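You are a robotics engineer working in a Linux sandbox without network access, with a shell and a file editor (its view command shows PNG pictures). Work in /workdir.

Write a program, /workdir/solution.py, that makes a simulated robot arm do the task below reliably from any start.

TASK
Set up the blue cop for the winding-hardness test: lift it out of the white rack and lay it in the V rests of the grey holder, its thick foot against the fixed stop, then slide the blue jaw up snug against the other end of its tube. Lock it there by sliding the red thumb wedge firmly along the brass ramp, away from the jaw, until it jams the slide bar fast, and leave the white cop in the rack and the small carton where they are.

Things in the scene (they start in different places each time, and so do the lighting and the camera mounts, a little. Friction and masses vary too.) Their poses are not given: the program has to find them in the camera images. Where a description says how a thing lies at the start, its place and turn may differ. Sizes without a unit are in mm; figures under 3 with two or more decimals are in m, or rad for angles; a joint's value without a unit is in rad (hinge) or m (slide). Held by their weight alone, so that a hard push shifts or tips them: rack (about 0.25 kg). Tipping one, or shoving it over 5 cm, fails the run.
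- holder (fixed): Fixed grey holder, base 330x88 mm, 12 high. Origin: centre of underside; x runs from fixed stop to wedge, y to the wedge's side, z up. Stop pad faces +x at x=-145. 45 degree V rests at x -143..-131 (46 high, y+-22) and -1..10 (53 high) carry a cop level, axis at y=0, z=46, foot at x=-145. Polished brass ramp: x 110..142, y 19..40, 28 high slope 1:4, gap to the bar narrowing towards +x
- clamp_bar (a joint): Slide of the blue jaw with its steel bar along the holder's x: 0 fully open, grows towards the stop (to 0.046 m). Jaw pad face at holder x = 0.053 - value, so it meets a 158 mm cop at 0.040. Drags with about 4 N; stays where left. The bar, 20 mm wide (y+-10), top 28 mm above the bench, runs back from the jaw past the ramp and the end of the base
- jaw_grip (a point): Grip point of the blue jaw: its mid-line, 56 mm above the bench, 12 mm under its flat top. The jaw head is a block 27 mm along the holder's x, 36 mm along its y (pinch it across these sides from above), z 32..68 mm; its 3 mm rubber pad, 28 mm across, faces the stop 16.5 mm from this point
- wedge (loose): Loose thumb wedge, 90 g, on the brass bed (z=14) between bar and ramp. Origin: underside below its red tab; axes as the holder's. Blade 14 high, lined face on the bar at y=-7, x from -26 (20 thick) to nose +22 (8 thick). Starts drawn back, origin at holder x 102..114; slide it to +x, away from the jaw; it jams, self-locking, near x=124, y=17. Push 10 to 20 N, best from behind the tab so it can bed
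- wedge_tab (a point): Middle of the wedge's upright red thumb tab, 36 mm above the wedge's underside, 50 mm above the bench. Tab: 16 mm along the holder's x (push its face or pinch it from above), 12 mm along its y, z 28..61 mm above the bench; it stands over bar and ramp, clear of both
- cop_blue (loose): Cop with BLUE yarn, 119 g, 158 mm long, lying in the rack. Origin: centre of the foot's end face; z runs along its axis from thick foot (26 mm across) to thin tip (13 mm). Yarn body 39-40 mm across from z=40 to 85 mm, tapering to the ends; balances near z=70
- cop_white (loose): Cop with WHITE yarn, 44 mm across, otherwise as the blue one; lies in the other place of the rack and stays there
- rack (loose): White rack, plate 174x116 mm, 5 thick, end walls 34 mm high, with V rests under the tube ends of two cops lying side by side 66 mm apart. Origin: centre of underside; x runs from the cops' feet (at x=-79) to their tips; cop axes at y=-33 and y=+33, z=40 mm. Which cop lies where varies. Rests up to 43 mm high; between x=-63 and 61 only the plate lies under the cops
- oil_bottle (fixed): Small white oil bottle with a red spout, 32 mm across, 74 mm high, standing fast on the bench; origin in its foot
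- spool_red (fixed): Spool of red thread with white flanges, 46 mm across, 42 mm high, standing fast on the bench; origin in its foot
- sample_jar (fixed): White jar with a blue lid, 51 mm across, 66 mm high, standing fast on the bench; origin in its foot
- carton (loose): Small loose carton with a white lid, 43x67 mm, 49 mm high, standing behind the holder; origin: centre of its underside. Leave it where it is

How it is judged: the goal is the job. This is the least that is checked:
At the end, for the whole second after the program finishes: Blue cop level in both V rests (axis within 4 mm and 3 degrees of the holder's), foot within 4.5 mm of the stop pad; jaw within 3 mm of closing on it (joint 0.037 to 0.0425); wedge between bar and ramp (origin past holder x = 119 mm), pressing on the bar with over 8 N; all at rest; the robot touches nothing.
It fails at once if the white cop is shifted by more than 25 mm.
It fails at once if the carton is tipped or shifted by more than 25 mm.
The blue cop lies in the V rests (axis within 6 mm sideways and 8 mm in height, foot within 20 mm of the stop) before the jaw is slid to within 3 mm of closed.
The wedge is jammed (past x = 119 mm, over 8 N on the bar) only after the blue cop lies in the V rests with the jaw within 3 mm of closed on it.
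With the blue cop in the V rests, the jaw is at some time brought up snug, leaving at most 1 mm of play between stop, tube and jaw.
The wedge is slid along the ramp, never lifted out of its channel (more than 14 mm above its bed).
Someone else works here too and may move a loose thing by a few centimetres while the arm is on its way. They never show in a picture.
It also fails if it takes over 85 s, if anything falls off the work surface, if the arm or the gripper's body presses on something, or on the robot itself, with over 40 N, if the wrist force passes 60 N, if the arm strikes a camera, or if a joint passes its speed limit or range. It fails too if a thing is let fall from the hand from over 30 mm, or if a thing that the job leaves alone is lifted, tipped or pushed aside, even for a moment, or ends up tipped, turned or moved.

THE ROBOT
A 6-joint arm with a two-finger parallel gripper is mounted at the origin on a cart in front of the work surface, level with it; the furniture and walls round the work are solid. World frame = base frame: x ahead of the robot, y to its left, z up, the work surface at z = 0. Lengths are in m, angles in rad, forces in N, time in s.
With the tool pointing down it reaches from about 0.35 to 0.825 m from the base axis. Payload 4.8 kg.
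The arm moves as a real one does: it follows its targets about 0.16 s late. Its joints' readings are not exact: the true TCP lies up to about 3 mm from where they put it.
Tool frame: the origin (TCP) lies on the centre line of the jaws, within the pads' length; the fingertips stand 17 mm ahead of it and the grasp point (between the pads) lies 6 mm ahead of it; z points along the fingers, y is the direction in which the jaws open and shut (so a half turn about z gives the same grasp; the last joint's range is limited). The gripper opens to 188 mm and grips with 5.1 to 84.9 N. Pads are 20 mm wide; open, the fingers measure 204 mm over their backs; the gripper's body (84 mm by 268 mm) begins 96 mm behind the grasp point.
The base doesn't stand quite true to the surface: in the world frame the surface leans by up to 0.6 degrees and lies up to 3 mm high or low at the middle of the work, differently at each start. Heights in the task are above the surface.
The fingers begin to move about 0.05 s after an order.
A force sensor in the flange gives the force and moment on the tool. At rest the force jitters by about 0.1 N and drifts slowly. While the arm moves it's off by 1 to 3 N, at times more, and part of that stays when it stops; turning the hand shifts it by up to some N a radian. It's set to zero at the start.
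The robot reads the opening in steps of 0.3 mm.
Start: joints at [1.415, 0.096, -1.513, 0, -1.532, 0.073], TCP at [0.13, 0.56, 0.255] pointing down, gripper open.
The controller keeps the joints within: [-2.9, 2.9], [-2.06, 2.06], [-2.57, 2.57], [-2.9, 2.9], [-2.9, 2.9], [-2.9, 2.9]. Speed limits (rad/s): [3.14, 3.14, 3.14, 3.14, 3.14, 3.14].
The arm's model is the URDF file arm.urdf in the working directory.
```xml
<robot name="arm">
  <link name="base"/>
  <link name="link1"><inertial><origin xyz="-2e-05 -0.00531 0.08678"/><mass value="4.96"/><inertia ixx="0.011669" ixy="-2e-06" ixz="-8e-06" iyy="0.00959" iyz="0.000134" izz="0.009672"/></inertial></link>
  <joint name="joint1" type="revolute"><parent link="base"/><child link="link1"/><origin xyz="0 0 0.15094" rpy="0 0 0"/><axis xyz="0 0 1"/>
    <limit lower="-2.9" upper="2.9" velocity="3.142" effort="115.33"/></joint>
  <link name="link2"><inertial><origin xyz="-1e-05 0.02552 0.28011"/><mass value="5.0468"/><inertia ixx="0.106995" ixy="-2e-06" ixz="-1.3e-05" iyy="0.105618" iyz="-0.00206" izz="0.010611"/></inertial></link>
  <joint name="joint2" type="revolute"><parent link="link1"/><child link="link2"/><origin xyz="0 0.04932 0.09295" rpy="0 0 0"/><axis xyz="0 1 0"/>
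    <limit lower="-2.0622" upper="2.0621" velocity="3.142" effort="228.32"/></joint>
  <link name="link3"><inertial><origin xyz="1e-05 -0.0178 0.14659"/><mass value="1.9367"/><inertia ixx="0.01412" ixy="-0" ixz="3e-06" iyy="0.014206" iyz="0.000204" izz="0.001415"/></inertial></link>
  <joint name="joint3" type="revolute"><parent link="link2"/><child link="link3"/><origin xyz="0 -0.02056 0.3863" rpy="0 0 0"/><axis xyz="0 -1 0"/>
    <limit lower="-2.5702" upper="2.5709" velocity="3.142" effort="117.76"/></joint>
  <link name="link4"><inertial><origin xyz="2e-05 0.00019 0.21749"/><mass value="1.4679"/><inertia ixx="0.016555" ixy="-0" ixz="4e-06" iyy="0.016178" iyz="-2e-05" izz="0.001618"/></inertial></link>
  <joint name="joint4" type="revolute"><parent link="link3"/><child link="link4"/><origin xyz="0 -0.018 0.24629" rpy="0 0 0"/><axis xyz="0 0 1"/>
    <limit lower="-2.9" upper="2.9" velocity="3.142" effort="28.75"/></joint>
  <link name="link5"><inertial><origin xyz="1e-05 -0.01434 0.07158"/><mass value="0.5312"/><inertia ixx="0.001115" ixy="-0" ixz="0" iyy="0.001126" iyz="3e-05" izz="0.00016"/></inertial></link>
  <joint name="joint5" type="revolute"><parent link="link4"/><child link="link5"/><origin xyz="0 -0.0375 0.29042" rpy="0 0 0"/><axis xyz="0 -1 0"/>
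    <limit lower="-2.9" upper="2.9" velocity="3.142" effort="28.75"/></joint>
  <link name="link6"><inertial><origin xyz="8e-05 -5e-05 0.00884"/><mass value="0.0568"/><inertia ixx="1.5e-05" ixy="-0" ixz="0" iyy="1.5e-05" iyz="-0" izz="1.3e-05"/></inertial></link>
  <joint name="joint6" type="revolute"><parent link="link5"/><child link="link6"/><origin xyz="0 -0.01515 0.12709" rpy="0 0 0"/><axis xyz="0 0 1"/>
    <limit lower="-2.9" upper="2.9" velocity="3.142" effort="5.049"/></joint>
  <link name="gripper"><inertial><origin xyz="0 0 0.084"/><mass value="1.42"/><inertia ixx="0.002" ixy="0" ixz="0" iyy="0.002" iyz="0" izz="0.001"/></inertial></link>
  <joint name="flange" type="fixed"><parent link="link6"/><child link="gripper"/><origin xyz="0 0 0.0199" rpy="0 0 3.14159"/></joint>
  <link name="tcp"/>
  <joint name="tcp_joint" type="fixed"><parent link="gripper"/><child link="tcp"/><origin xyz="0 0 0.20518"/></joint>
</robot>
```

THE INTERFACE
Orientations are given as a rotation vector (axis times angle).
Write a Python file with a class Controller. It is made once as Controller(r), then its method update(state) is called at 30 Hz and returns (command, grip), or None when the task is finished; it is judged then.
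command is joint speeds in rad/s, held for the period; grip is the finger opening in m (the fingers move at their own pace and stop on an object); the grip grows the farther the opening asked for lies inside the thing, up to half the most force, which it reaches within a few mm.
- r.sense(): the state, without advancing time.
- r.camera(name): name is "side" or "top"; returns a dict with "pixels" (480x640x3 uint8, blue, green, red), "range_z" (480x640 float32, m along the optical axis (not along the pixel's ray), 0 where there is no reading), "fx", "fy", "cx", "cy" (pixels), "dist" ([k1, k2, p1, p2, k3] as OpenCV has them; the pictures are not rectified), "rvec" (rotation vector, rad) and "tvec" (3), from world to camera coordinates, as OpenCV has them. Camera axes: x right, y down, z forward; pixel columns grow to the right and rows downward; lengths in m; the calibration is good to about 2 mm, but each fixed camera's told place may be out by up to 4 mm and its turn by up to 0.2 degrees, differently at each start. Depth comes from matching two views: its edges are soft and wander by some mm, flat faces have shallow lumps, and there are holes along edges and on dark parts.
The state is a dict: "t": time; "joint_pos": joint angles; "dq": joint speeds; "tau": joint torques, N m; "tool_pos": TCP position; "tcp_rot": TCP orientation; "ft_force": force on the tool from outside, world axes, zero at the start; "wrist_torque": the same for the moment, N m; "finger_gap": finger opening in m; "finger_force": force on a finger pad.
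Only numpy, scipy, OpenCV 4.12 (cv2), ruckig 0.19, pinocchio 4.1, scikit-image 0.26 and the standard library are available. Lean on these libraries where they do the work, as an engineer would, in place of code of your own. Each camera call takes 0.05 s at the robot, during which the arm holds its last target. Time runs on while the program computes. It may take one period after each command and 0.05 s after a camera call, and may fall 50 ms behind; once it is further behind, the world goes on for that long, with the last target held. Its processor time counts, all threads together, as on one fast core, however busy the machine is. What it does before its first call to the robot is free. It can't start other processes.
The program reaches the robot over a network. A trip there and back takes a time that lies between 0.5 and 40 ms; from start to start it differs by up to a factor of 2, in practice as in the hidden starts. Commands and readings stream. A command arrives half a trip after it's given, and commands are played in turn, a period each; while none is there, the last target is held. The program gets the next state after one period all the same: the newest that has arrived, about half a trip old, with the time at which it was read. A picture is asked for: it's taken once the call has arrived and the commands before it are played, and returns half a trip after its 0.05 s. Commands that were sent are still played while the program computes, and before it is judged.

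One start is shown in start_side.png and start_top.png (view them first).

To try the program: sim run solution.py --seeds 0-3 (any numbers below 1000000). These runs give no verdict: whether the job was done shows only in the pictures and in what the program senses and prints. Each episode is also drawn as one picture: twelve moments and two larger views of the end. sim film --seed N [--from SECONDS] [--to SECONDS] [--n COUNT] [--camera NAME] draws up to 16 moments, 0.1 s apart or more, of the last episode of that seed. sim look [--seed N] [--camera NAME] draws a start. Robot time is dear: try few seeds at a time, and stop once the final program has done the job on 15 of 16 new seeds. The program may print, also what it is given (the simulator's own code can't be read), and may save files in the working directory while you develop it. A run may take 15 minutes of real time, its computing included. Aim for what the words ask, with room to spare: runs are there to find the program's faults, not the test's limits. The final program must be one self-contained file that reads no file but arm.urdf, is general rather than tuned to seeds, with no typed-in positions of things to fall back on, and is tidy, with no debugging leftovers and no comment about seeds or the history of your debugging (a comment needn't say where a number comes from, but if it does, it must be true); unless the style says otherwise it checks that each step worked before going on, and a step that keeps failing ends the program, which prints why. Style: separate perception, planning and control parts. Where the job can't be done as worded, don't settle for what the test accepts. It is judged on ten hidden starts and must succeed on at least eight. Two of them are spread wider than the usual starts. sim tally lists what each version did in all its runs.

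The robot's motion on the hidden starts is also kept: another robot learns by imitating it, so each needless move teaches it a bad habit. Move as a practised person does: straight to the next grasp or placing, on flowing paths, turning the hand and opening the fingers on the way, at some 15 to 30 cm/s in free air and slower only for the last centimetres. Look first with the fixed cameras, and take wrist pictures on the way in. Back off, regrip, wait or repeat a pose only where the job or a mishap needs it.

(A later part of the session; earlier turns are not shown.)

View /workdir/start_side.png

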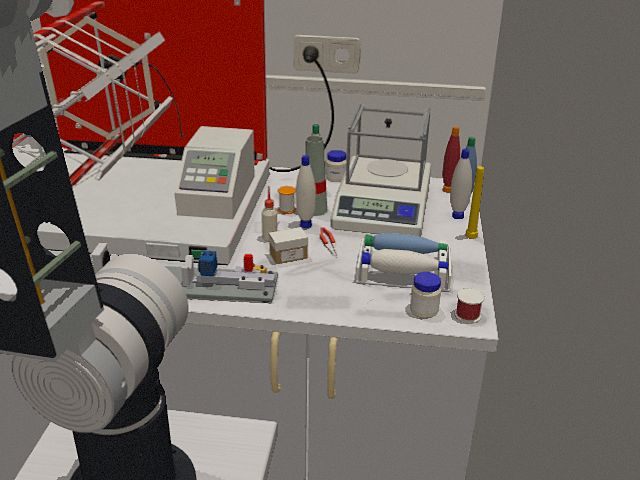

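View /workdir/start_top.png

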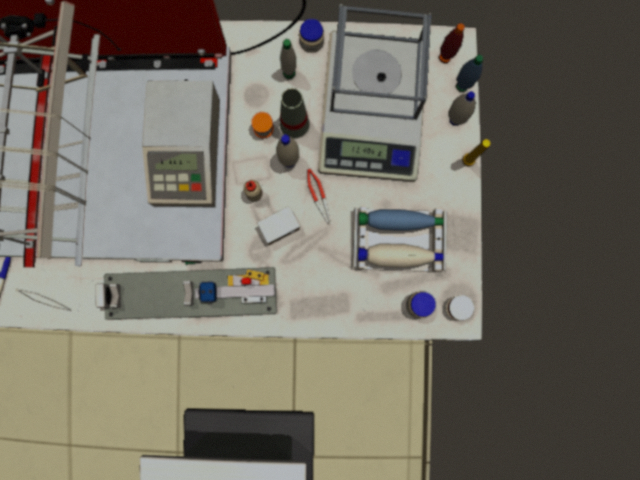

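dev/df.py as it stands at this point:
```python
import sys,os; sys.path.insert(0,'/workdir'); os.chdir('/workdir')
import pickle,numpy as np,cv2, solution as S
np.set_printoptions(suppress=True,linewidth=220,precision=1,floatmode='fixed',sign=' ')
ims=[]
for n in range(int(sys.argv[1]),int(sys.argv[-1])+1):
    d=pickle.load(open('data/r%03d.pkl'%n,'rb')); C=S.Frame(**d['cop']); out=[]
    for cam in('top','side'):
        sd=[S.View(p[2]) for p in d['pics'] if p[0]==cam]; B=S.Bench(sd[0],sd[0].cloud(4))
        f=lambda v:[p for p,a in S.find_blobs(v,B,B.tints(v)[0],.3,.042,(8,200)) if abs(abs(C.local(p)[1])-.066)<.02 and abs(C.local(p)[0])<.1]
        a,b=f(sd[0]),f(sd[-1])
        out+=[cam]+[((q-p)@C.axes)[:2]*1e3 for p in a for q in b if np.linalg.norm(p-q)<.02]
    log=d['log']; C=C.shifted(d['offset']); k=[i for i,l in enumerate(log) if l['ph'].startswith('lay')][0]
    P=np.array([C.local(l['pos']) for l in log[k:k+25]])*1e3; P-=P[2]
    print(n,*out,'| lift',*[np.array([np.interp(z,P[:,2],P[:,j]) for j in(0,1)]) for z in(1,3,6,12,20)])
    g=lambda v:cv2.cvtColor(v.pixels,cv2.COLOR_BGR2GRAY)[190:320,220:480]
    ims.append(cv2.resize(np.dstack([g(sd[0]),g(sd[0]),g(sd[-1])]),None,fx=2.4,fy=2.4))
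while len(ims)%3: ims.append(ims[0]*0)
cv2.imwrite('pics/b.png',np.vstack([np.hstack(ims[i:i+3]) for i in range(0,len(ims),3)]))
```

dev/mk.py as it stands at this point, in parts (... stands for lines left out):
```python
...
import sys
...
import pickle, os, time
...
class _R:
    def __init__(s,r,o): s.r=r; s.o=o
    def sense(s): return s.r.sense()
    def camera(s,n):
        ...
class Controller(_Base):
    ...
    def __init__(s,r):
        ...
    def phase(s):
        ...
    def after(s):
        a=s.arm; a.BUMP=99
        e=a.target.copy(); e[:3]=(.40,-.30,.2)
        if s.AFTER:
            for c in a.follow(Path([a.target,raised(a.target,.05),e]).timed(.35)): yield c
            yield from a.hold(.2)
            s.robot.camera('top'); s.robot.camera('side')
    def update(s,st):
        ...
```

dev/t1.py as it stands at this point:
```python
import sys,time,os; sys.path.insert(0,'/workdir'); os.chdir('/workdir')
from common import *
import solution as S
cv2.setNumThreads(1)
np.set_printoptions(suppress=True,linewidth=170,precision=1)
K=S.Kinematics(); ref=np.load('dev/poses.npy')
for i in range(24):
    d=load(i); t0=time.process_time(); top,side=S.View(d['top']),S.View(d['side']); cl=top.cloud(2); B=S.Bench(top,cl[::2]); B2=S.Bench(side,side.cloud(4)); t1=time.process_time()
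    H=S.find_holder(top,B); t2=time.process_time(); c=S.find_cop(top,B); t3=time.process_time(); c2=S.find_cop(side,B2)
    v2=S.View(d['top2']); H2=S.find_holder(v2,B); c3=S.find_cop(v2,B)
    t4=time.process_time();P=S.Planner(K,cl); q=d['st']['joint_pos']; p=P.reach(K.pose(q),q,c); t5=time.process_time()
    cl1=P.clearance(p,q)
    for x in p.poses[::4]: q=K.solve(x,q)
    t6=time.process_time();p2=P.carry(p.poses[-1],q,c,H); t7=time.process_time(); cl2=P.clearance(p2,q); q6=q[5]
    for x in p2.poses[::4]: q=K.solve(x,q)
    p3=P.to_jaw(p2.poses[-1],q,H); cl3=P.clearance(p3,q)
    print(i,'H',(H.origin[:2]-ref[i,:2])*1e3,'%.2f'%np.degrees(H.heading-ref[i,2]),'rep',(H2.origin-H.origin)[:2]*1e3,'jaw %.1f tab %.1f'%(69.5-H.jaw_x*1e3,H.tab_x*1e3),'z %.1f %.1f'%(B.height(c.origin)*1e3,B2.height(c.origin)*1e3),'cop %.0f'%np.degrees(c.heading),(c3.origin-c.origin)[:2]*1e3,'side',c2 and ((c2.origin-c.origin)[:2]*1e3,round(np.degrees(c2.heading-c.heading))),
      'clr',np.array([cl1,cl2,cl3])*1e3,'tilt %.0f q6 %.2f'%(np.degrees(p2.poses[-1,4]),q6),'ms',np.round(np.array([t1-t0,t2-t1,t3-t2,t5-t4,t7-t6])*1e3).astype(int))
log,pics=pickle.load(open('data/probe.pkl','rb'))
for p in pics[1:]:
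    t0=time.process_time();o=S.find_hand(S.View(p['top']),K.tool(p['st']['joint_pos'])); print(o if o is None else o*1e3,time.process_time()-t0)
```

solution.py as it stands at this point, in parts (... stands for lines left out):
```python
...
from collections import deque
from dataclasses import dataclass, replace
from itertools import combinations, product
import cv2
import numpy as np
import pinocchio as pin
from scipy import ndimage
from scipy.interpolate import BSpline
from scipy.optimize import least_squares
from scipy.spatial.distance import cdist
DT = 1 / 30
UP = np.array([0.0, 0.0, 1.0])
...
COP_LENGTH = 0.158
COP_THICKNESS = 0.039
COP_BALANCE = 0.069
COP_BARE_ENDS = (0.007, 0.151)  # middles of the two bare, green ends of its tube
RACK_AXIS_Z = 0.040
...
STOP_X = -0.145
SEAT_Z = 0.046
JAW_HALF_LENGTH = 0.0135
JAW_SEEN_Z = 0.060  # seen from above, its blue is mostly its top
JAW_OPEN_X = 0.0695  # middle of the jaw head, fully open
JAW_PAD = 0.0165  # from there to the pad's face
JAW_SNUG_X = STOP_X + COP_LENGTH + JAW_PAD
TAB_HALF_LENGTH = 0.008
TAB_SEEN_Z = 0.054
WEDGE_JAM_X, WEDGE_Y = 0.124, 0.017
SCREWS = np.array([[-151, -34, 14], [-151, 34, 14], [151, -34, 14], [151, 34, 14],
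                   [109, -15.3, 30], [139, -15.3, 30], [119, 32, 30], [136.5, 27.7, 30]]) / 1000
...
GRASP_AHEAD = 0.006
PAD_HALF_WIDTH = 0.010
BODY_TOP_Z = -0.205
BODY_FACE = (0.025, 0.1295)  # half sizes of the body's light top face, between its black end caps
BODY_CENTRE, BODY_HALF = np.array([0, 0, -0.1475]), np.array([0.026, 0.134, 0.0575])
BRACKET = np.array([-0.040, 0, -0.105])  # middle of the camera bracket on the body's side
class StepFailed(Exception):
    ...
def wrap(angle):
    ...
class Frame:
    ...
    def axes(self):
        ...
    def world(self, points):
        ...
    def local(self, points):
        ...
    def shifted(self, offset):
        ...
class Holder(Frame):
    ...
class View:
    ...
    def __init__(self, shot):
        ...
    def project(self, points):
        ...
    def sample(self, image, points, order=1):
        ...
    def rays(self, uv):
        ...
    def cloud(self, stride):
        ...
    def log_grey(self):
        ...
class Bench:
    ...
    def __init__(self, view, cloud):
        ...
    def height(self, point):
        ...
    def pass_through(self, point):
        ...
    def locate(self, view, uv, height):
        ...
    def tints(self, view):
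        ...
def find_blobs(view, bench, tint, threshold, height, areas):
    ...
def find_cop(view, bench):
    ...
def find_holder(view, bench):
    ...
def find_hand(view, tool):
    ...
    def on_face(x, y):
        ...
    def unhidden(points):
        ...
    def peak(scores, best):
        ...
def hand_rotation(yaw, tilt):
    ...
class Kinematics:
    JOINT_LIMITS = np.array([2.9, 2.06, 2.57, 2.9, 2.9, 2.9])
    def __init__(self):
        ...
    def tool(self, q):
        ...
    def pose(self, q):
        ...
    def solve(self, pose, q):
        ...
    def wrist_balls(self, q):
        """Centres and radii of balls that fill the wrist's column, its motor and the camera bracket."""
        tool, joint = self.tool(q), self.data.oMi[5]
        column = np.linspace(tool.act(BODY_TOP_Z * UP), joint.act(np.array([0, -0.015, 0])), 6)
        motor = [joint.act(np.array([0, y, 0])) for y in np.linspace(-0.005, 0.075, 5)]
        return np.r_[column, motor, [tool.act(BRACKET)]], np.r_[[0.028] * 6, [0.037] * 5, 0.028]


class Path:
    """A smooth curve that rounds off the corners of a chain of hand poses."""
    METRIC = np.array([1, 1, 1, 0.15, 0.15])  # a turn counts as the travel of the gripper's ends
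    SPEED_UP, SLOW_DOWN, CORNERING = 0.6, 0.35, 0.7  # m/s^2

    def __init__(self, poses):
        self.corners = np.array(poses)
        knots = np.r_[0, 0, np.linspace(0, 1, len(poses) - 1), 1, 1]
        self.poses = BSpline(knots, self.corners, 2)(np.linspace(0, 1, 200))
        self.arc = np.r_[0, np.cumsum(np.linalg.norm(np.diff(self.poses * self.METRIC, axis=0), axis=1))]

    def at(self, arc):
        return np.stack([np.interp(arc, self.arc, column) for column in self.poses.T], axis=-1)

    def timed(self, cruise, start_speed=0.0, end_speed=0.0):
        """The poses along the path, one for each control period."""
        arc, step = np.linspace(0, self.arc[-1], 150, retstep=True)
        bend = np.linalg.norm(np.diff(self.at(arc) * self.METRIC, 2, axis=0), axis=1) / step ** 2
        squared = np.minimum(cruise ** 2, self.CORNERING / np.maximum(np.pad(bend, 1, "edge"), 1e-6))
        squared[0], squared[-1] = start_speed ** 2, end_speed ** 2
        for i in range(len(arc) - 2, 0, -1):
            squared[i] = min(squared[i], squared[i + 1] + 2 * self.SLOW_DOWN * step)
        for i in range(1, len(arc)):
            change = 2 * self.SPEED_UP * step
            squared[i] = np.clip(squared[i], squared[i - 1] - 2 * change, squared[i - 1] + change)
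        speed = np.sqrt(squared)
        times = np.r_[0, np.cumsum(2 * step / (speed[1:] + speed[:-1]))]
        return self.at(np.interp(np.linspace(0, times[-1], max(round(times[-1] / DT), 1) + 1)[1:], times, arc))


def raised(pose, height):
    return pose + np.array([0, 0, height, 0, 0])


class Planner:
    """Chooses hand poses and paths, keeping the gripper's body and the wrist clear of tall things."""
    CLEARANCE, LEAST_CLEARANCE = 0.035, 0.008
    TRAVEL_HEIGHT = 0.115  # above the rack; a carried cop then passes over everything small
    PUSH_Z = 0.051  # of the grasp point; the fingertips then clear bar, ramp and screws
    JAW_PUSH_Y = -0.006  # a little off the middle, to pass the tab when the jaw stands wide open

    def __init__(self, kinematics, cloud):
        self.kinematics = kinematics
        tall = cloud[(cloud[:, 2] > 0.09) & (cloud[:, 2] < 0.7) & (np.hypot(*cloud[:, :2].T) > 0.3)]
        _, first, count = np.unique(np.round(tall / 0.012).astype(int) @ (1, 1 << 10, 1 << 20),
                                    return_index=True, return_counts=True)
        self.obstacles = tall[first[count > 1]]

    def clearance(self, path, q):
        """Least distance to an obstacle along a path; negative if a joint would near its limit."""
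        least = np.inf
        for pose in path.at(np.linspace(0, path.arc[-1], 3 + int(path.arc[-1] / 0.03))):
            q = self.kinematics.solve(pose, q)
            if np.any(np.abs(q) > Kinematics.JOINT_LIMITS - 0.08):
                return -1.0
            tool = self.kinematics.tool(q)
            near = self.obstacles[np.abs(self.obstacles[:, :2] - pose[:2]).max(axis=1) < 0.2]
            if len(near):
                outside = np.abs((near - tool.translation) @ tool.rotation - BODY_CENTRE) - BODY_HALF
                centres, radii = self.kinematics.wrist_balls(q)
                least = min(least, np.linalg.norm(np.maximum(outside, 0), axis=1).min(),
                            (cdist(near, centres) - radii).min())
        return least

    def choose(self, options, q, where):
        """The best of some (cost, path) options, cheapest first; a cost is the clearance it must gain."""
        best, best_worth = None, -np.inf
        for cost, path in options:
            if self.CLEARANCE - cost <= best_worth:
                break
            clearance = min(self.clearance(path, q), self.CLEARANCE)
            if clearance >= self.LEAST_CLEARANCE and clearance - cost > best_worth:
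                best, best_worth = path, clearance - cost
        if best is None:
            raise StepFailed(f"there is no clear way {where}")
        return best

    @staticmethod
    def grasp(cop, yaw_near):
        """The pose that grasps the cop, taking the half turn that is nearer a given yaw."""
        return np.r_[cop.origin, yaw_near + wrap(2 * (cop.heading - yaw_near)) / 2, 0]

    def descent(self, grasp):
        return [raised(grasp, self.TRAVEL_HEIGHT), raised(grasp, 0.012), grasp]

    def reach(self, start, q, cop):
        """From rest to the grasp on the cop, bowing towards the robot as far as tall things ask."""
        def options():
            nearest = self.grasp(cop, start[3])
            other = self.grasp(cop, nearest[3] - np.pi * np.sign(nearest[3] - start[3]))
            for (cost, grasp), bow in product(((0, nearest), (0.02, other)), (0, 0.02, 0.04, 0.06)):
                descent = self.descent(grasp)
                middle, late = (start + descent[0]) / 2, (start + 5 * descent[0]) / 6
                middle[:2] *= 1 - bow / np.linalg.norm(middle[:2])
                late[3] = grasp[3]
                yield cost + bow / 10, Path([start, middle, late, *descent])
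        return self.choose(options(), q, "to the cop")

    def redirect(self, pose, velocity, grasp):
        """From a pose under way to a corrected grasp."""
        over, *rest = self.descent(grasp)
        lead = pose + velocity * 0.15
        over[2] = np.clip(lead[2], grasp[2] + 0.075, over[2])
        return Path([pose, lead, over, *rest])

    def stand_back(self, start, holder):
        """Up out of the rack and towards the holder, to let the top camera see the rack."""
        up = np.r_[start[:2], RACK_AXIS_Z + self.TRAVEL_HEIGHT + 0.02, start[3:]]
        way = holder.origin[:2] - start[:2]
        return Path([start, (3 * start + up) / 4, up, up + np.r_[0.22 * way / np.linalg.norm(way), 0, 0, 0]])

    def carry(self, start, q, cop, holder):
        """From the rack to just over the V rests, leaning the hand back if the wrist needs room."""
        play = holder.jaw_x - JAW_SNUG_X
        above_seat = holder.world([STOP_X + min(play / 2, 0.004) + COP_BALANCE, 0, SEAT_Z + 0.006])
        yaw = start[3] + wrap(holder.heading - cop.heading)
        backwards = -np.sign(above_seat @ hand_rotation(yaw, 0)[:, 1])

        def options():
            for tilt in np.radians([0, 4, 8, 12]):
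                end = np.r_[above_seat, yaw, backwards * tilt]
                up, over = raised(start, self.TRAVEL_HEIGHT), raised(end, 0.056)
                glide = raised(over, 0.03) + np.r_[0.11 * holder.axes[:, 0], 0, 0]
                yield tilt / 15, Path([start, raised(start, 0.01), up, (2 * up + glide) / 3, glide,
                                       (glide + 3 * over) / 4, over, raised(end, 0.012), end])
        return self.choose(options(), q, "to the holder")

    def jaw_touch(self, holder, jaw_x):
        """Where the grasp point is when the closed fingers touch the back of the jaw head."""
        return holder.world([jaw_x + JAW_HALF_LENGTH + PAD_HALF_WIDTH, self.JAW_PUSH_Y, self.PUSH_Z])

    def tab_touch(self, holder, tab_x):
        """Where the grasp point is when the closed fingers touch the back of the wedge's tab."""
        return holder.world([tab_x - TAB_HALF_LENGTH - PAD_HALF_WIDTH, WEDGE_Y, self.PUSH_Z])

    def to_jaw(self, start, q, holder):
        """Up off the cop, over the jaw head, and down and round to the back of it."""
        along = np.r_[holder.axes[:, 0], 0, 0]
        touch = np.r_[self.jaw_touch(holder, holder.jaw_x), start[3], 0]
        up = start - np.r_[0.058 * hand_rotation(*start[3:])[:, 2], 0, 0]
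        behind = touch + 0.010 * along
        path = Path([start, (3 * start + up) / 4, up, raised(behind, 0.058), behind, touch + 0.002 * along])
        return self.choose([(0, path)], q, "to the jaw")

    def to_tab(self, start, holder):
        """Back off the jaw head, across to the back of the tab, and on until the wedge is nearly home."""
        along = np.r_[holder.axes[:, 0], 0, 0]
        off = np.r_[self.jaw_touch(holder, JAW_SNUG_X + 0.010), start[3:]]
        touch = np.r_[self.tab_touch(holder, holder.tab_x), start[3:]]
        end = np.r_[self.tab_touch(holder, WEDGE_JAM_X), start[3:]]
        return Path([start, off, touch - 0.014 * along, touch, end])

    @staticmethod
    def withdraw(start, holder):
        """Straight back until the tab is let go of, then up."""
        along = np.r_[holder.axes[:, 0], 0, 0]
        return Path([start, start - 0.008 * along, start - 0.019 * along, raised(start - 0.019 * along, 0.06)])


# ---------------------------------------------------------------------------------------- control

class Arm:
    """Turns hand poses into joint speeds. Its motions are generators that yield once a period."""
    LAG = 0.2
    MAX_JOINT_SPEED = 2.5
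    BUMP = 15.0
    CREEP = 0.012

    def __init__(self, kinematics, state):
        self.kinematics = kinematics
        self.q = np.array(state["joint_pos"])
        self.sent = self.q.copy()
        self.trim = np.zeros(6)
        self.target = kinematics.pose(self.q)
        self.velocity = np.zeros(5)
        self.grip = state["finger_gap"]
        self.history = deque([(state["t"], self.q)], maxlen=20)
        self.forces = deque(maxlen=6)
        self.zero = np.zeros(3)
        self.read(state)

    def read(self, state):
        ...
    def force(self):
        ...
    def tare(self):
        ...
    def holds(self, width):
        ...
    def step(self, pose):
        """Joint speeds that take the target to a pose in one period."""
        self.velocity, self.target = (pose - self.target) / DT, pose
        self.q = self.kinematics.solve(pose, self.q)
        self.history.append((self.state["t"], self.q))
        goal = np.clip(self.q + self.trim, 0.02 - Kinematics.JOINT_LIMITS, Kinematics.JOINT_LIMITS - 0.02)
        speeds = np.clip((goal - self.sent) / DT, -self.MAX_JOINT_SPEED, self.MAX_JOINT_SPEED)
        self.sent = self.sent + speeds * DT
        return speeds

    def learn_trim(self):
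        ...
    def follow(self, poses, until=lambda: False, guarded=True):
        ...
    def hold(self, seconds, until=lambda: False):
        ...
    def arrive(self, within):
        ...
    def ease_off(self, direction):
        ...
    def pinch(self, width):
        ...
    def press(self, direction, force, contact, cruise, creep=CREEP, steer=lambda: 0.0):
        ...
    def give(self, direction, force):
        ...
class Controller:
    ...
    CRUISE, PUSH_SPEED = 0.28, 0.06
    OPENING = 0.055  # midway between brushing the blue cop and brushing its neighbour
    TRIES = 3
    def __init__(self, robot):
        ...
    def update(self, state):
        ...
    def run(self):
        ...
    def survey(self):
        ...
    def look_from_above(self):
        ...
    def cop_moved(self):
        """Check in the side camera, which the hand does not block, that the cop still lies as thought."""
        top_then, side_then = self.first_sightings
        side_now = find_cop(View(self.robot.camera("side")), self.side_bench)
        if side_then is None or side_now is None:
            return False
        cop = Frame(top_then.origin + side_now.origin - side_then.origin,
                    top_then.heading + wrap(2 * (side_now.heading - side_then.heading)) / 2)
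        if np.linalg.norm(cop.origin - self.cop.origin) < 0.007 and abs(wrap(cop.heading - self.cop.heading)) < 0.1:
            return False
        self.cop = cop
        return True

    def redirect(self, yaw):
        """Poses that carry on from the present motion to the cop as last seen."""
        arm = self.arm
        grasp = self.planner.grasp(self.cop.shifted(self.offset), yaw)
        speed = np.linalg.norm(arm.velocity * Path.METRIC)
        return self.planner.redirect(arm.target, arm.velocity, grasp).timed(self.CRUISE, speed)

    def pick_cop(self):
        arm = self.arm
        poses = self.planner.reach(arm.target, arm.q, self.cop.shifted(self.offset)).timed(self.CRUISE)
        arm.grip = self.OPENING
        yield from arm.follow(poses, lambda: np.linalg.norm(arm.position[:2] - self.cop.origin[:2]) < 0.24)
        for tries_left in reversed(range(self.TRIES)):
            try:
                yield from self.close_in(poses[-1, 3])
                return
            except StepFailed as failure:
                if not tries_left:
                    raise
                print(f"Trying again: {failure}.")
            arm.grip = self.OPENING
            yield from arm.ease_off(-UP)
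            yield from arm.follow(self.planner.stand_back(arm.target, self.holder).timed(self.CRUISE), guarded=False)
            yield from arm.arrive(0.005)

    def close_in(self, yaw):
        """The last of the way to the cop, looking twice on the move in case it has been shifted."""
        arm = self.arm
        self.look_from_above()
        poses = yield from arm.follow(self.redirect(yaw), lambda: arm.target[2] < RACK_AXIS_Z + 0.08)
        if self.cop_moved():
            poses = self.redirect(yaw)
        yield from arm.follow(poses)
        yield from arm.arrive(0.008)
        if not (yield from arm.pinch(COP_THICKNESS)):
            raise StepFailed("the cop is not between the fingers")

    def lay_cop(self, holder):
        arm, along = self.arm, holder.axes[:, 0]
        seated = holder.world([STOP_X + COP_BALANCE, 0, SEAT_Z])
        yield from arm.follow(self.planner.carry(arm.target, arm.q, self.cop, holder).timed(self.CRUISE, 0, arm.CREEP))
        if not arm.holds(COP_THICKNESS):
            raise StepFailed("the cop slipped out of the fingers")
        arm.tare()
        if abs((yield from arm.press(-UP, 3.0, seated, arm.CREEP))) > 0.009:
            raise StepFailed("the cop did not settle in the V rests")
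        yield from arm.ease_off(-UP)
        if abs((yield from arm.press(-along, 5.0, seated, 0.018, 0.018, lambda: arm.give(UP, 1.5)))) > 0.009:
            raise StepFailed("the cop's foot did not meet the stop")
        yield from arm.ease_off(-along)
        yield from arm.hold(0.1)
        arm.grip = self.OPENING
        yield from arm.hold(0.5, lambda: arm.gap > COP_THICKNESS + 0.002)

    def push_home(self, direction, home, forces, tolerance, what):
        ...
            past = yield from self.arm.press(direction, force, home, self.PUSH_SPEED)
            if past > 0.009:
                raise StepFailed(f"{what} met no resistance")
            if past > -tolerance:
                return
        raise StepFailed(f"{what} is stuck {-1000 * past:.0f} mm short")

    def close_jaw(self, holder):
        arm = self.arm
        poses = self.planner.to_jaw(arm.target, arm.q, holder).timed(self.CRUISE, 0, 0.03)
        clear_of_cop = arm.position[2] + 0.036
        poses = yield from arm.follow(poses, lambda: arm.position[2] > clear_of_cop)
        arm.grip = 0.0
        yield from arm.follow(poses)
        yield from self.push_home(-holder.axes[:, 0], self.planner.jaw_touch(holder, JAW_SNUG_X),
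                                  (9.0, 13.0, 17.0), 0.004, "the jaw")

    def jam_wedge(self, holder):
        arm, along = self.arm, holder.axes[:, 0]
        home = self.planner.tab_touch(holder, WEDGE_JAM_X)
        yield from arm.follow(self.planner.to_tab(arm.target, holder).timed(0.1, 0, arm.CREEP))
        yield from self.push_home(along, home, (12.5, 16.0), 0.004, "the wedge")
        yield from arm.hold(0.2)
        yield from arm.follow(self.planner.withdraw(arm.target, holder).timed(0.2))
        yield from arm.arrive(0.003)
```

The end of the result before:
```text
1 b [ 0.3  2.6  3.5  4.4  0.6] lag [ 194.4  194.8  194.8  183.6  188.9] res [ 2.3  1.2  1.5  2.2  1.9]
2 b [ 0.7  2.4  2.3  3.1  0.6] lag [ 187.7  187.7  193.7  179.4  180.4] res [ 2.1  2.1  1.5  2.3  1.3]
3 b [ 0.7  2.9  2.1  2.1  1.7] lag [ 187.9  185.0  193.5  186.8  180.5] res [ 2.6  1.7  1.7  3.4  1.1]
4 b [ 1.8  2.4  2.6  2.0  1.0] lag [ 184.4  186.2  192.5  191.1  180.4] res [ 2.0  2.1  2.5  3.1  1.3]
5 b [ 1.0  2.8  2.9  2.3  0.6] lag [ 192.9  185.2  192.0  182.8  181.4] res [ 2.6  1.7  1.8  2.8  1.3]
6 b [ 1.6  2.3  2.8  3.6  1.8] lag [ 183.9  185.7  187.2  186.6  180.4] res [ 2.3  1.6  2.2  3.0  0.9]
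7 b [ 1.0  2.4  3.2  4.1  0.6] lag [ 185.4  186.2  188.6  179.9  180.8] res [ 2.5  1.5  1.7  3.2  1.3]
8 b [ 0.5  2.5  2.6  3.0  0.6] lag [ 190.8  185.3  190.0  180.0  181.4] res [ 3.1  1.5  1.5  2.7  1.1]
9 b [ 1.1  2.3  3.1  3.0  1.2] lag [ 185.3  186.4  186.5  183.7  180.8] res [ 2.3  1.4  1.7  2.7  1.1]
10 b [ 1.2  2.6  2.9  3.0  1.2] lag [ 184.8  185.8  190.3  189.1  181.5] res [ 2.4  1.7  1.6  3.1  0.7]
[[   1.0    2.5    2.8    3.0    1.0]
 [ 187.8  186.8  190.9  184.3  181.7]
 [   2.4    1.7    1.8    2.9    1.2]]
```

```bash
cd /workdir; python - <<'E'
s=open('solution.py').read()
def rep(a,b):
    global s
    assert a in s,a
    s=s.replace(a,b)
a=s.index("class Path:"); b=s.index("def raised")
s=s[:a]+'''class Path:
    """A smooth curve that rounds off the corners of a chain of hand poses."""
    METRIC = np.array([1, 1, 1, 0.15, 0.15])  # a turn counts as the travel of the gripper's ends
    SPEED_UP, SLOW_DOWN, CORNERING = 0.6, 0.35, 0.6  # m/s^2
    STARTING_JERK = 1.2  # m/s^3

    def __init__(self, corners):
        knots = np.r_[0, 0, np.linspace(0, 1, len(corners) - 1), 1, 1]
        curve, u = BSpline(knots, np.array(corners), 2), np.linspace(0, 1, 600)
        self.poses = curve(u)
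        self.arc = np.r_[0, np.cumsum(np.linalg.norm(np.diff(self.poses * self.METRIC, axis=0), axis=1))]
        first, second = curve(u, 1) * self.METRIC, curve(u, 2) * self.METRIC
        rate = np.sum(first ** 2, axis=1, keepdims=True) + 1e-12
        sideways = second - first * np.sum(first * second, axis=1, keepdims=True) / rate
        self.bend = np.linalg.norm(sideways / rate, axis=1)

    def spaced(self, step):
        """Poses along the path, at most a given distance apart."""
        return self.poses[np.searchsorted(self.arc, np.linspace(0, self.arc[-1], 2 + int(self.arc[-1] / step)))]

    def timed(self, cruise, start_speed=0.0, end_speed=0.0):
        """Poses along the path, one for each control period."""
        arc = self.arc
        easing_in = start_speed + np.cbrt(4.5 * self.STARTING_JERK * arc ** 2)
        squared = np.minimum(np.minimum(cruise, easing_in) ** 2, self.CORNERING / (self.bend + 1e-6))
        squared[-1] = end_speed ** 2
        gain, loss = 2 * self.SPEED_UP * arc, 2 * self.SLOW_DOWN * arc
        squared = np.minimum.accumulate(squared - gain) + gain
        squared = np.minimum.accumulate((squared + loss)[::-1])[::-1] - loss
        speed = np.sqrt(np.maximum(np.maximum(squared, start_speed ** 2 - 2 * gain), 1e-6))
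        times = np.r_[0, np.cumsum(2 * np.diff(arc) / (speed[1:] + speed[:-1]))]
        ticks = np.linspace(0, times[-1], max(round(times[-1] / DT), 1) + 1)[1:]
        return np.stack([np.interp(ticks, times, column) for column in self.poses.T], axis=1)


'''+s[b:]
rep("path.at(np.linspace(0, path.arc[-1], 3 + int(path.arc[-1] / 0.03)))","path.spaced(0.03)")
rep("    CREEP = 0.012\n","    CREEP = 0.012\n    FRICTION = np.array([0.001, 0.0028, 0.003, 0, 0, 0])  # how far it holds each joint back\n")
rep("        self.trim = np.zeros(6)\n","        self.trim = np.zeros(6)\n        self.friction_lead = np.zeros(6)\n")
rep('''        self.q = self.kinematics.solve(pose, self.q)
        self.history.append((self.state["t"], self.q))
        goal = np.clip(self.q + self.trim, 0.02 - Kinematics.JOINT_LIMITS, Kinematics.JOINT_LIMITS - 0.02)
''','''        q = self.kinematics.solve(pose, self.q)
        self.friction_lead = np.clip(self.friction_lead + 6 * (q - self.q), -self.FRICTION, self.FRICTION)
        self.q = q
        self.history.append((self.state["t"], q))
        limits = Kinematics.JOINT_LIMITS - 0.02
        goal = np.clip(q + self.trim + self.friction_lead, -limits, limits)
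''')
rep("grasp[2] + 0.075, over[2])","grasp[2] + 0.085, over[2])")
rep('''    def carry(self, start, q, cop, holder):
        """From the rack to just over the V rests, leaning the hand back if the wrist needs room."""
        play = holder.jaw_x - JAW_SNUG_X
        above_seat = holder.world([STOP_X + min(play / 2, 0.004) + COP_BALANCE, 0, SEAT_Z + 0.006])
''','''    def carry(self, start, q, cop, holder, seated):
        """From the rack to just over the V rests, leaning the hand back if the wrist needs room."""
        play = holder.jaw_x - JAW_SNUG_X
        above_seat = seated + holder.axes @ [min(play / 2, 0.004), 0, 0.005]
''')
a=s.index("    def redirect(self, yaw):"); b=s.index("    def pick_cop")
s=s[:a]+'''    def redirect(self, yaw, velocity):
        """Poses that lead from the present target, left with a velocity, to the cop as last seen."""
        grasp = self.planner.grasp(self.cop.shifted(self.offset), yaw)
        path = self.planner.redirect(self.arm.target, velocity, grasp)
        return path.timed(self.CRUISE, np.linalg.norm(velocity * Path.METRIC))

'''+s[b:]
a=s.index("        poses = yield from arm.follow(self.redirect(yaw)"); b=s.index("        yield from arm.follow(poses)\n        yield from arm.arrive(0.008)")
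s=s[:a]+'''        poses = self.redirect(yaw, arm.velocity)
        for _ in range(self.TRIES):
            grasp = poses[-1]
            poses = yield from arm.follow(poses, lambda: np.linalg.norm(arm.target[:3] - grasp[:3]) < 0.075)
            if not self.cop_moved():
                break
            poses = self.redirect(yaw, np.zeros(5))
'''+s[b:]
rep("< 0.007 and abs(wrap(cop.heading - self.cop.heading)) < 0.1","< 0.005 and abs(wrap(cop.heading - self.cop.heading)) < 0.08")
a=s.index("    def lay_cop"); b=s.index("    def close_jaw")
s=s[:a]+'''    def push_home(self, direction, home, forces, tolerance, speed, what):
        """Push a thing to the end of its way, harder if it stops short of where that should be."""
        self.arm.tare()
        for force in forces:
            past = yield from self.arm.press(direction, force, home, speed)
            if past > 0.009:
                raise StepFailed(f"{what} met no resistance")
            if past > -tolerance:
                return
        raise StepFailed(f"{what} is stuck {-1000 * past:.0f} mm short")

    def lay_cop(self, holder):
        arm, along = self.arm, holder.axes[:, 0]
        in_hand = self.cop.shifted(self.offset).local(arm.position)
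        seated = holder.world([STOP_X + COP_BALANCE + in_hand[0], 0, SEAT_Z + in_hand[2]])
        path = self.planner.carry(arm.target, arm.q, self.cop, holder, seated)
        yield from arm.follow(path.timed(self.CRUISE, 0, arm.CREEP))
        if not arm.holds(COP_THICKNESS):
            raise StepFailed("the cop slipped out of the fingers")
        yield from self.push_home(-UP, seated, (3.0, 10.0, 16.0), 0.005, arm.CREEP, "the cop")
        yield from arm.ease_off(-UP)
        if abs((yield from arm.press(-along, 5.0, seated, 0.018, 0.018, lambda: arm.give(UP, 2.0)))) > 0.009:
            raise StepFailed("the cop's foot did not meet the stop")
        yield from arm.ease_off(-along)
        yield from arm.hold(0.1)
        arm.grip = self.OPENING
        yield from arm.hold(0.5, lambda: arm.gap > COP_THICKNESS + 0.002)

'''+s[b:]
rep('(9.0, 13.0, 17.0), 0.004, "the jaw"','(9.0, 13.0, 17.0), 0.004, self.PUSH_SPEED, "the jaw"')
rep('(12.5, 16.0), 0.004, "the wedge"','(12.5, 16.0), 0.004, arm.CREEP, "the wedge"')
open('solution.py','w').write(s)
E
sed -i 's/e\[:3\]=(.40,-.30,.2)/e[:3]=(.33,-.17,.2)/' dev/mk.py
sed -i 's/P.carry(p.poses\[-1\],q,c,H)/P.carry(p.poses[-1],q,c,H,H.world([-.076,0,.046]))/' dev/t1.py; (cd dev; python t1.py | sed 's/array//g' | grep -o 'clr.*' | head -3)
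python dev/mk.py; sim run dev/run.py --seeds 108-111 | grep -v drawn;  python dev/ev.py 11 14; python dev/st.py 11 14; python dev/df.py 11 14; sim tally | tail -2
```

```text
clr [39.8 36.3 36.3] tilt 0 q6 -2.10 ms [20 27  6 17 11]
clr [49.7 47.7 47.7] tilt 0 q6 -1.91 ms [18 24  7 14  7]
clr [157.1  53.7  53.7] tilt 0 q6 -2.20 ms [18 25  7 12  7]
seed 108: ran (19.07 s, 0.08 s of it while the program computed)
  peaks (forces smoothed over 0.04 s; joint_speed as a share of its limit): {'wrist_N': 16.05, 'joint_speed': 0.23}
  printed:
    Done: the cop is clamped and the wedge jammed.
    t 15.97 offset [-0.1  4.4 -1.2]
    saved 14
seed 109: ran (18.55 s, 0.07 s of it while the program computed)
  peaks (forces smoothed over 0.04 s; joint_speed as a share of its limit): {'wrist_N': 14.35, 'joint_speed': 0.35}
  printed:
    Done: the cop is clamped and the wedge jammed.
    t 15.33 offset [2.9 5.6 3.8]
    saved 11
seed 110: ran (18.72 s, 0.07 s of it while the program computed)
  peaks (forces smoothed over 0.04 s; joint_speed as a share of its limit): {'wrist_N': 16.05, 'joint_speed': 0.27}
  printed:
    Done: the cop is clamped and the wedge jammed.
    t 15.67 offset [ 7.6 -0.5  0.4]
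    saved 13
seed 111: ran (19.02 s, 0.07 s of it while the program computed)
  peaks (forces smoothed over 0.04 s; joint_speed as a share of its limit): {'wrist_N': 16.26, 'joint_speed': 0.26}
  printed:
    Done: the cop is clamped and the wedge jammed.
    t 15.78 offset [ 0.5  3.8 -0.9]
    saved 12
4 run
11 t 15.3 off [ 2.9  5.6  3.8] cop moved [ 0.1 -0.0] jaw0 20.4 tab0 105.1 | END jaw [-86.4   3.9] [29.5 -0.5] tab [ 126.0   16.7] ends [-141.9   -0.4] [ 2.6 -0.4]
    joint by screws: start 21.3 (blob 20.4) end 40.9 wedge push 14.1 ff 7.1
12 t 15.8 off [ 0.5  3.8 -0.9] cop moved [ 0.1  0.0] jaw0 25.2 tab0 104.0 | END jaw [31.0 -1.2] tab [ 125.9   15.6] ends [-140.4   -1.4] [ 3.4 -0.4]
    joint by screws: start 26.4 (blob 25.2) end 40.1 wedge push 16.4 ff 7.9
13 t 15.7 off [ 7.6 -0.5  0.4] cop moved [ 0.0 -0.0] jaw0 9.8 tab0 111.9 | END jaw [28.3 -0.4] tab ends [-141.0   -0.2] [ 2.7  0.6]
    joint by screws: start 8.4 (blob 9.8) end 40.1 wedge push 15.5 ff 7.7
14 t 16.0 off [-0.1  4.4 -1.2] cop moved [-0.0  0.0] jaw0 8.2 tab0 103.4 | END jaw [29.5 -0.8] tab ends [-141.1   -0.6] [ 3.4 -0.2]
    joint by screws: start 8.0 (blob 8.2) end 39.5 wedge push 15.1 ff 7.8
11 yaw 31 pre [-1.9 -0.8 -0.0] lat<0.9 grasp [-1.8 -0.3 -1.0] Fg 1.7 | desc dx [ 0.7  1.0] seat [-1.3 45.7] stop -0.5 Fl 12 | jaw [-2.1 -3.2 -2.4] wedge [-0.2 -0.4 -0.3] side [-0.1  0.1]
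12 yaw -5 pre [-0.1 -0.8 -0.2] lat<1.4 grasp [-0.7  0.4 -0.8] Fg 4.0 | desc dx [ 0.3  0.5] seat [-1.7 45.3] stop 0.1 Fl 12 | jaw [-0.8 -2.3 -1.7] wedge [ 1.4  0.6  0.4] side [-0.2 -0.0]
13 yaw -6 pre [-1.8 -0.4 -2.0] lat<0.6 grasp [-1.6 -0.3 -3.0] Fg 1.8 | desc dx [ 0.1  0.5] seat [-0.5 44.5] stop -1.9 Fl 11 | jaw [-3.8 -1.8 -1.4] wedge [-1.8  1.4 -0.5] side [-0.2  0.0]
14 yaw -8 pre [-2.4 -1.2 -0.4] lat<1.3 grasp [-2.2 -0.7 -1.1] Fg 2.6 | desc dx [-0.1  0.4] seat [-0.4 46.5] stop -0.6 Fl 12 | jaw [-0.6 -2.5 -1.8] wedge [ 1.3 -0.3 -0.2] side [-0.6 -0.1]
11 top [-0.1 -1.2] [-0.1 -1.5] side [ 0.2 -1.2] [ 0.1 -1.4] | lift [-0.2 -0.1] [-0.1 -0.1] [ 0.4  0.2] [ 1.3  0.9] [ 2.0  1.4]
12 top [-0.0 -1.7] [-0.1 -1.1] side [-0.1 -1.9] | lift [-0.5 -0.6] [-0.7 -1.2] [-0.8 -1.4] [-0.6 -1.1] [-0.2  0.1]
13 top [-0.0 -0.0] [-0.0 -0.0] side [-0.0 -0.0] [ 0.0 -0.0] | lift [-0.1 -0.0] [-0.0  0.0] [ 0.2  0.6] [ 0.6  1.7] [ 0.9  2.5]
14 top [ 0.1 -1.7] [ 0.1 -1.5] side [ 0.2 -1.7] [ 0.1 -1.8] | lift [-0.2 -0.5] [-0.2 -0.7] [-0.1 -0.3] [ 0.3  0.8] [ 0.7  1.9]
version 8, dev/run.py: 4 runs, on seeds 108-111; peak wrist force 16 N, highest fall 0 mm, largest shift of a thing to be left alone 2 mm
The program as it stands hasn't run.
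```

```bash
cd /workdir; cat > dev/rob.py <<'E'
import sys,os,glob; sys.path.insert(0,'/workdir'); os.chdir('/workdir')
import pickle,numpy as np,cv2, solution as S, pinocchio as pin
np.set_printoptions(suppress=True,linewidth=220,precision=1,floatmode='fixed',sign=' ')
K=S.Kinematics(); rng=np.random.default_rng(0)
shots=[(pickle.load(open(f,'rb'))['top'],None) for f in sorted(glob.glob('data/g*.pkl'))]
for f in sorted(glob.glob('data/r*.pkl')):
    d=pickle.load(open(f,'rb')); t=[p for p in d['pics'] if p[0]=='top']; shots.append((t[0][2],t[1]))
deg={'none':lambda x:x,'dark':lambda x:x*.55,'bright':lambda x:x*1.3,'haze':lambda x:x*.8+30,'warm':lambda x:x*(.8,1,1.15),'cold':lambda x:x*(1.2,1,.85),'noise':lambda x:x+rng.normal(0,5,x.shape),'blur':lambda x:cv2.GaussianBlur(x,(0,0),.8)}
ref={}
for name,f in deg.items():
    D=lambda c:S.View({**c,'pixels':f(c['pixels'].astype('f4')).clip(0,255).astype('u1')}); E=[];fails=[];Hd=[]
    for i,(c,sec) in enumerate(shots):
        v=D(c); B=S.Bench(v,v.cloud(4))
        try: H=S.find_holder(v,B)
        except S.StepFailed as e: fails.append((i,str(e)[13:25])); continue
        C=S.find_cop(v,B)
        if C is None: fails.append((i,'cop')); continue
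        x=np.r_[H.origin,H.heading*.15,H.jaw_x,H.tab_x,C.origin[:2],C.heading*.07]*1e3; E.append(abs(x-ref.setdefault(i,x)))
        if sec:
            v2=D(sec[2]); 
            if S.find_cop(v2,B) is None: fails.append((i,'cop2'))
            T=K.tool(sec[1]['joint_pos']); hs=[]
            for sh in((0,0),(5,5),(-5,5),(5,-5),(-5,-5)):
                sh=np.r_[sh,0]*.001; h=S.find_hand(v2,pin.SE3(T.rotation,T.translation+sh))
                if h is None: fails.append((i,'hand'))
                else: hs.append(abs((h+sh)-ref.setdefault(('h',i),h+sh))[:2]*1e3)
            Hd+=hs
    print(name,'max dev',np.max(E,0),'hand',np.max(Hd,0),'fails',fails)
if len(sys.argv)>1: sys.exit()
d=pickle.load(open('data/g00.pkl','rb')); v=S.View(d['top']); cl=v.cloud(2); P=S.Planner(K,cl-[0,0,.005]); q0=d['st']['joint_pos']; rows=[]
for k in range(150):
    H=S.Holder(np.array([rng.uniform(.435,.485),rng.uniform(-.07,.135),0]),np.radians(rng.uniform(-98,-82)),rng.uniform(.034,.069),rng.uniform(.102,.114))
    C=S.Frame(np.array([rng.uniform(.44,.66),rng.uniform(-.39,-.22),.04]),np.radians(rng.uniform(-150,-30))); st='reach'
    try:
        q=q0;p=P.reach(K.pose(q),q,C); c1=P.clearance(p,q); vmax=0
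        for x in p.timed(.28): q2=K.solve(x,q); vmax=max(vmax,abs(q2-q).max()*30); q=q2
        st='carry';p2=P.carry(p.poses[-1],q,C,H,H.world([-.076,0,.046])); c2=P.clearance(p2,q)
        for x in p2.timed(.28): q2=K.solve(x,q); vmax=max(vmax,abs(q2-q).max()*30); q=q2
        st='jaw';p3=P.to_jaw(p2.poses[-1],q,H); c3=P.clearance(p3,q); c4=P.clearance(P.to_tab(np.r_[P.jaw_touch(H,.029),p3.poses[-1,3:]],H),q)
        rows.append((c1*1e3,c2*1e3,c3*1e3,c4*1e3,vmax,abs(np.degrees(p2.poses[-1,4])),abs(p.poses[-1,3]-1.34)>1.6))
    except S.StepFailed as e: print(st,H.origin*1e3,np.degrees(H.heading).round(),C.origin*1e3,np.degrees(C.heading).round())
print(np.percentile(np.minimum(rows,99),[0,5,25,50,90,100],axis=0))
E
python dev/rob.py
```

```text
none max dev [ 0.0  0.0  0.0  0.0  0.0  0.0  0.0  0.0  0.0] hand [ 0.2  0.4] fails []
dark max dev [ 0.1  0.1  0.9  0.1  0.2  0.1  0.2  0.2  0.2] hand [ 1.5  4.9] fails []
bright max dev [ 0.1  0.0  0.4  0.1  0.1  0.1  0.2  0.2  0.1] hand [ 1.5  4.9] fails []
haze max dev [ 0.1  0.2  2.9  0.1  0.6  0.4  0.9  0.4  0.5] hand [ 1.5  4.9] fails []
warm max dev [ 0.1  0.0  0.2  0.1  0.0  0.0  0.1  0.1  0.1] hand [ 0.2  0.4] fails []
cold max dev [ 0.0  0.0  0.2  0.0  0.0  0.0  0.0  0.0  0.0] hand [ 0.2  0.4] fails []
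noise max dev [ 0.2  0.1  1.4  0.3  0.4  0.3  0.2  0.2  0.3] hand [ 1.5  4.9] fails []
blur max dev [ 0.4  0.2  1.0  0.4  0.2  0.2  0.2  0.1  0.1] hand [ 0.3  0.3] fails []
carry [ 479.1  129.4    0.0] -83.0 [ 501.7 -264.3   40.0] -143.0
carry [ 472.6  121.7    0.0] -89.0 [ 547.3 -319.5   40.0] -59.0
carry [ 479.9  125.4    0.0] -85.0 [ 479.7 -312.9   40.0] -37.0
carry [ 442.0  132.2    0.0] -91.0 [ 553.5 -246.1   40.0] -115.0
reach [456.4 -23.9   0.0] -85.0 [ 641.8 -353.1   40.0] -133.0
carry [ 473.8  109.6    0.0] -83.0 [ 544.7 -333.1   40.0] -70.0
carry [ 445.7  127.0    0.0] -84.0 [ 653.6 -375.9   40.0] -110.0
reach [ 484.9   32.2    0.0] -93.0 [ 649.9 -344.3   40.0] -134.0
reach [ 440.8   73.0    0.0] -87.0 [ 627.7 -371.6   40.0] -145.0
reach [442.6 -10.7   0.0] -85.0 [ 473.4 -388.5   40.0] -128.0
carry [ 469.8  114.6    0.0] -83.0 [ 505.8 -298.1   40.0] -109.0
carry [ 475.9  130.7    0.0] -88.0 [ 488.2 -261.9   40.0] -147.0
carry [ 471.7  115.4    0.0] -85.0 [ 540.7 -366.3   40.0] -43.0
reach [ 446.3   25.8    0.0] -93.0 [ 495.4 -386.5   40.0] -144.0
reach [ 482.3   33.6    0.0] -85.0 [ 528.3 -375.4   40.0] -140.0
reach [ 482.4   48.0    0.0] -86.0 [ 551.3 -386.2   40.0] -150.0
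[[ 14.6   8.3   8.3  13.3   0.7   0.0   0.0]
 [ 26.1  15.1  16.9  26.8   0.7   0.0   0.0]
 [ 40.2  34.9  37.8  49.0   0.8   0.0   0.0]
 [ 57.3  41.0  44.2  62.7   0.9   0.0   0.0]
 [ 99.0  58.9  64.7  99.0   1.2   0.0   1.0]
 [ 99.0  72.3  72.3  99.0   1.6   8.0   1.0]]
```

```bash
cd /workdir; cat > dev/hv.py <<'E'
import sys,os,glob; sys.path.insert(0,'/workdir'); os.chdir('/workdir')
import pickle,numpy as np,cv2, solution as S, pinocchio as pin
np.set_printoptions(suppress=True,linewidth=220,precision=1,floatmode='fixed',sign=' ')
K=S.Kinematics(); rows=[]
for f in sorted(glob.glob('data/r*.pkl'))[int(sys.argv[1]):]:
    d=pickle.load(open(f,'rb')); _,b,c,a=[p for p in d['pics'] if p[0]=='top'][1]; v=S.View(c); sh=1-.05/max(a['t']-b['t'],.05)
    T=K.tool(b['joint_pos']+sh*(a['joint_pos']-b['joint_pos'])); p=T.translation-[0,0,d['offset'][2]]
    h=S.find_hand(v,pin.SE3(T.rotation,p)); h2=S.find_hand(S.View({**c,'pixels':(c['pixels']*.55).astype('u1')}),pin.SE3(T.rotation,p))
    print(f,'dt %.3f'%(a['t']-b['t']),-h[:2]*1e3,-h2[:2]*1e3,'used',d['offset'][:2]*1e3)
    Y,X=np.meshgrid(np.arange(-.16,.16,.0005),np.arange(-.045,.045,.0005)); uv=v.project(np.stack([X,Y,X*0-.205],-1)@T.rotation.T+p+h).astype('f4')
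    im=cv2.remap(v.pixels,uv[...,0],uv[...,1],cv2.INTER_CUBIC)
    for y in(-.1295,.1295): im[::6,int(round((y+.16)/.0005))]=(0,0,255)
    for x in(-.025,.025): im[int(round((x+.045)/.0005)),::6]=(0,0,255)
    rows.append(im)
while len(rows)%3: rows.append(rows[0]*0)
cv2.imwrite('pics/a.png',np.vstack([np.hstack(rows[i:i+3]) for i in range(0,len(rows),3)]))
E
python dev/hv.py 0
```

View /workdir/pics/a.png

```text
data/r000.pkl dt 0.050 [-2.0 -0.1] [-2.0 -0.1] used [-2.0 -0.1]
data/r001.pkl dt 0.067 [ 3.9 -5.4] [ 3.8 -5.4] used [ 3.9 -5.4]
data/r002.pkl dt 0.050 [-2.0  1.8] [-2.0  1.8] used [-2.0  1.8]
data/r003.pkl dt 0.050 [-0.0 -5.6] [ 0.0 -5.6] used [-0.0 -5.6]
data/r004.pkl dt 0.050 [-3.3 -1.3] [-3.3 -1.3] used [-3.3 -1.3]
data/r005.pkl dt 0.050 [-0.3 -1.2] [-0.3 -1.3] used [-0.3 -1.2]
data/r006.pkl dt 0.050 [ 2.9  3.8] [ 4.4  8.8] used [ 2.9  3.8]
data/r007.pkl dt 0.050 [ 4.2  1.5] [ 4.2  1.5] used [ 4.2  1.5]
data/r008.pkl dt 0.050 [ 3.1  4.2] [ 3.1  4.1] used [ 3.1  4.2]
data/r009.pkl dt 0.050 [-0.1  3.1] [-0.1  3.1] used [-0.1  3.1]
data/r010.pkl dt 0.050 [-1.5 -5.4] [-1.5 -5.4] used [-1.5 -5.4]
data/r011.pkl dt 0.058 [ 2.9  5.6] [ 2.9  5.7] used [ 2.9  5.6]
data/r012.pkl dt 0.050 [ 0.5  3.8] [ 0.5  3.8] used [ 0.5  3.8]
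data/r013.pkl dt 0.067 [ 7.6 -0.5] [ 7.6 -0.5] used [ 7.6 -0.5]
data/r014.pkl dt 0.050 [-0.1  4.4] [-0.1  4.4] used [-0.1  4.4]
```

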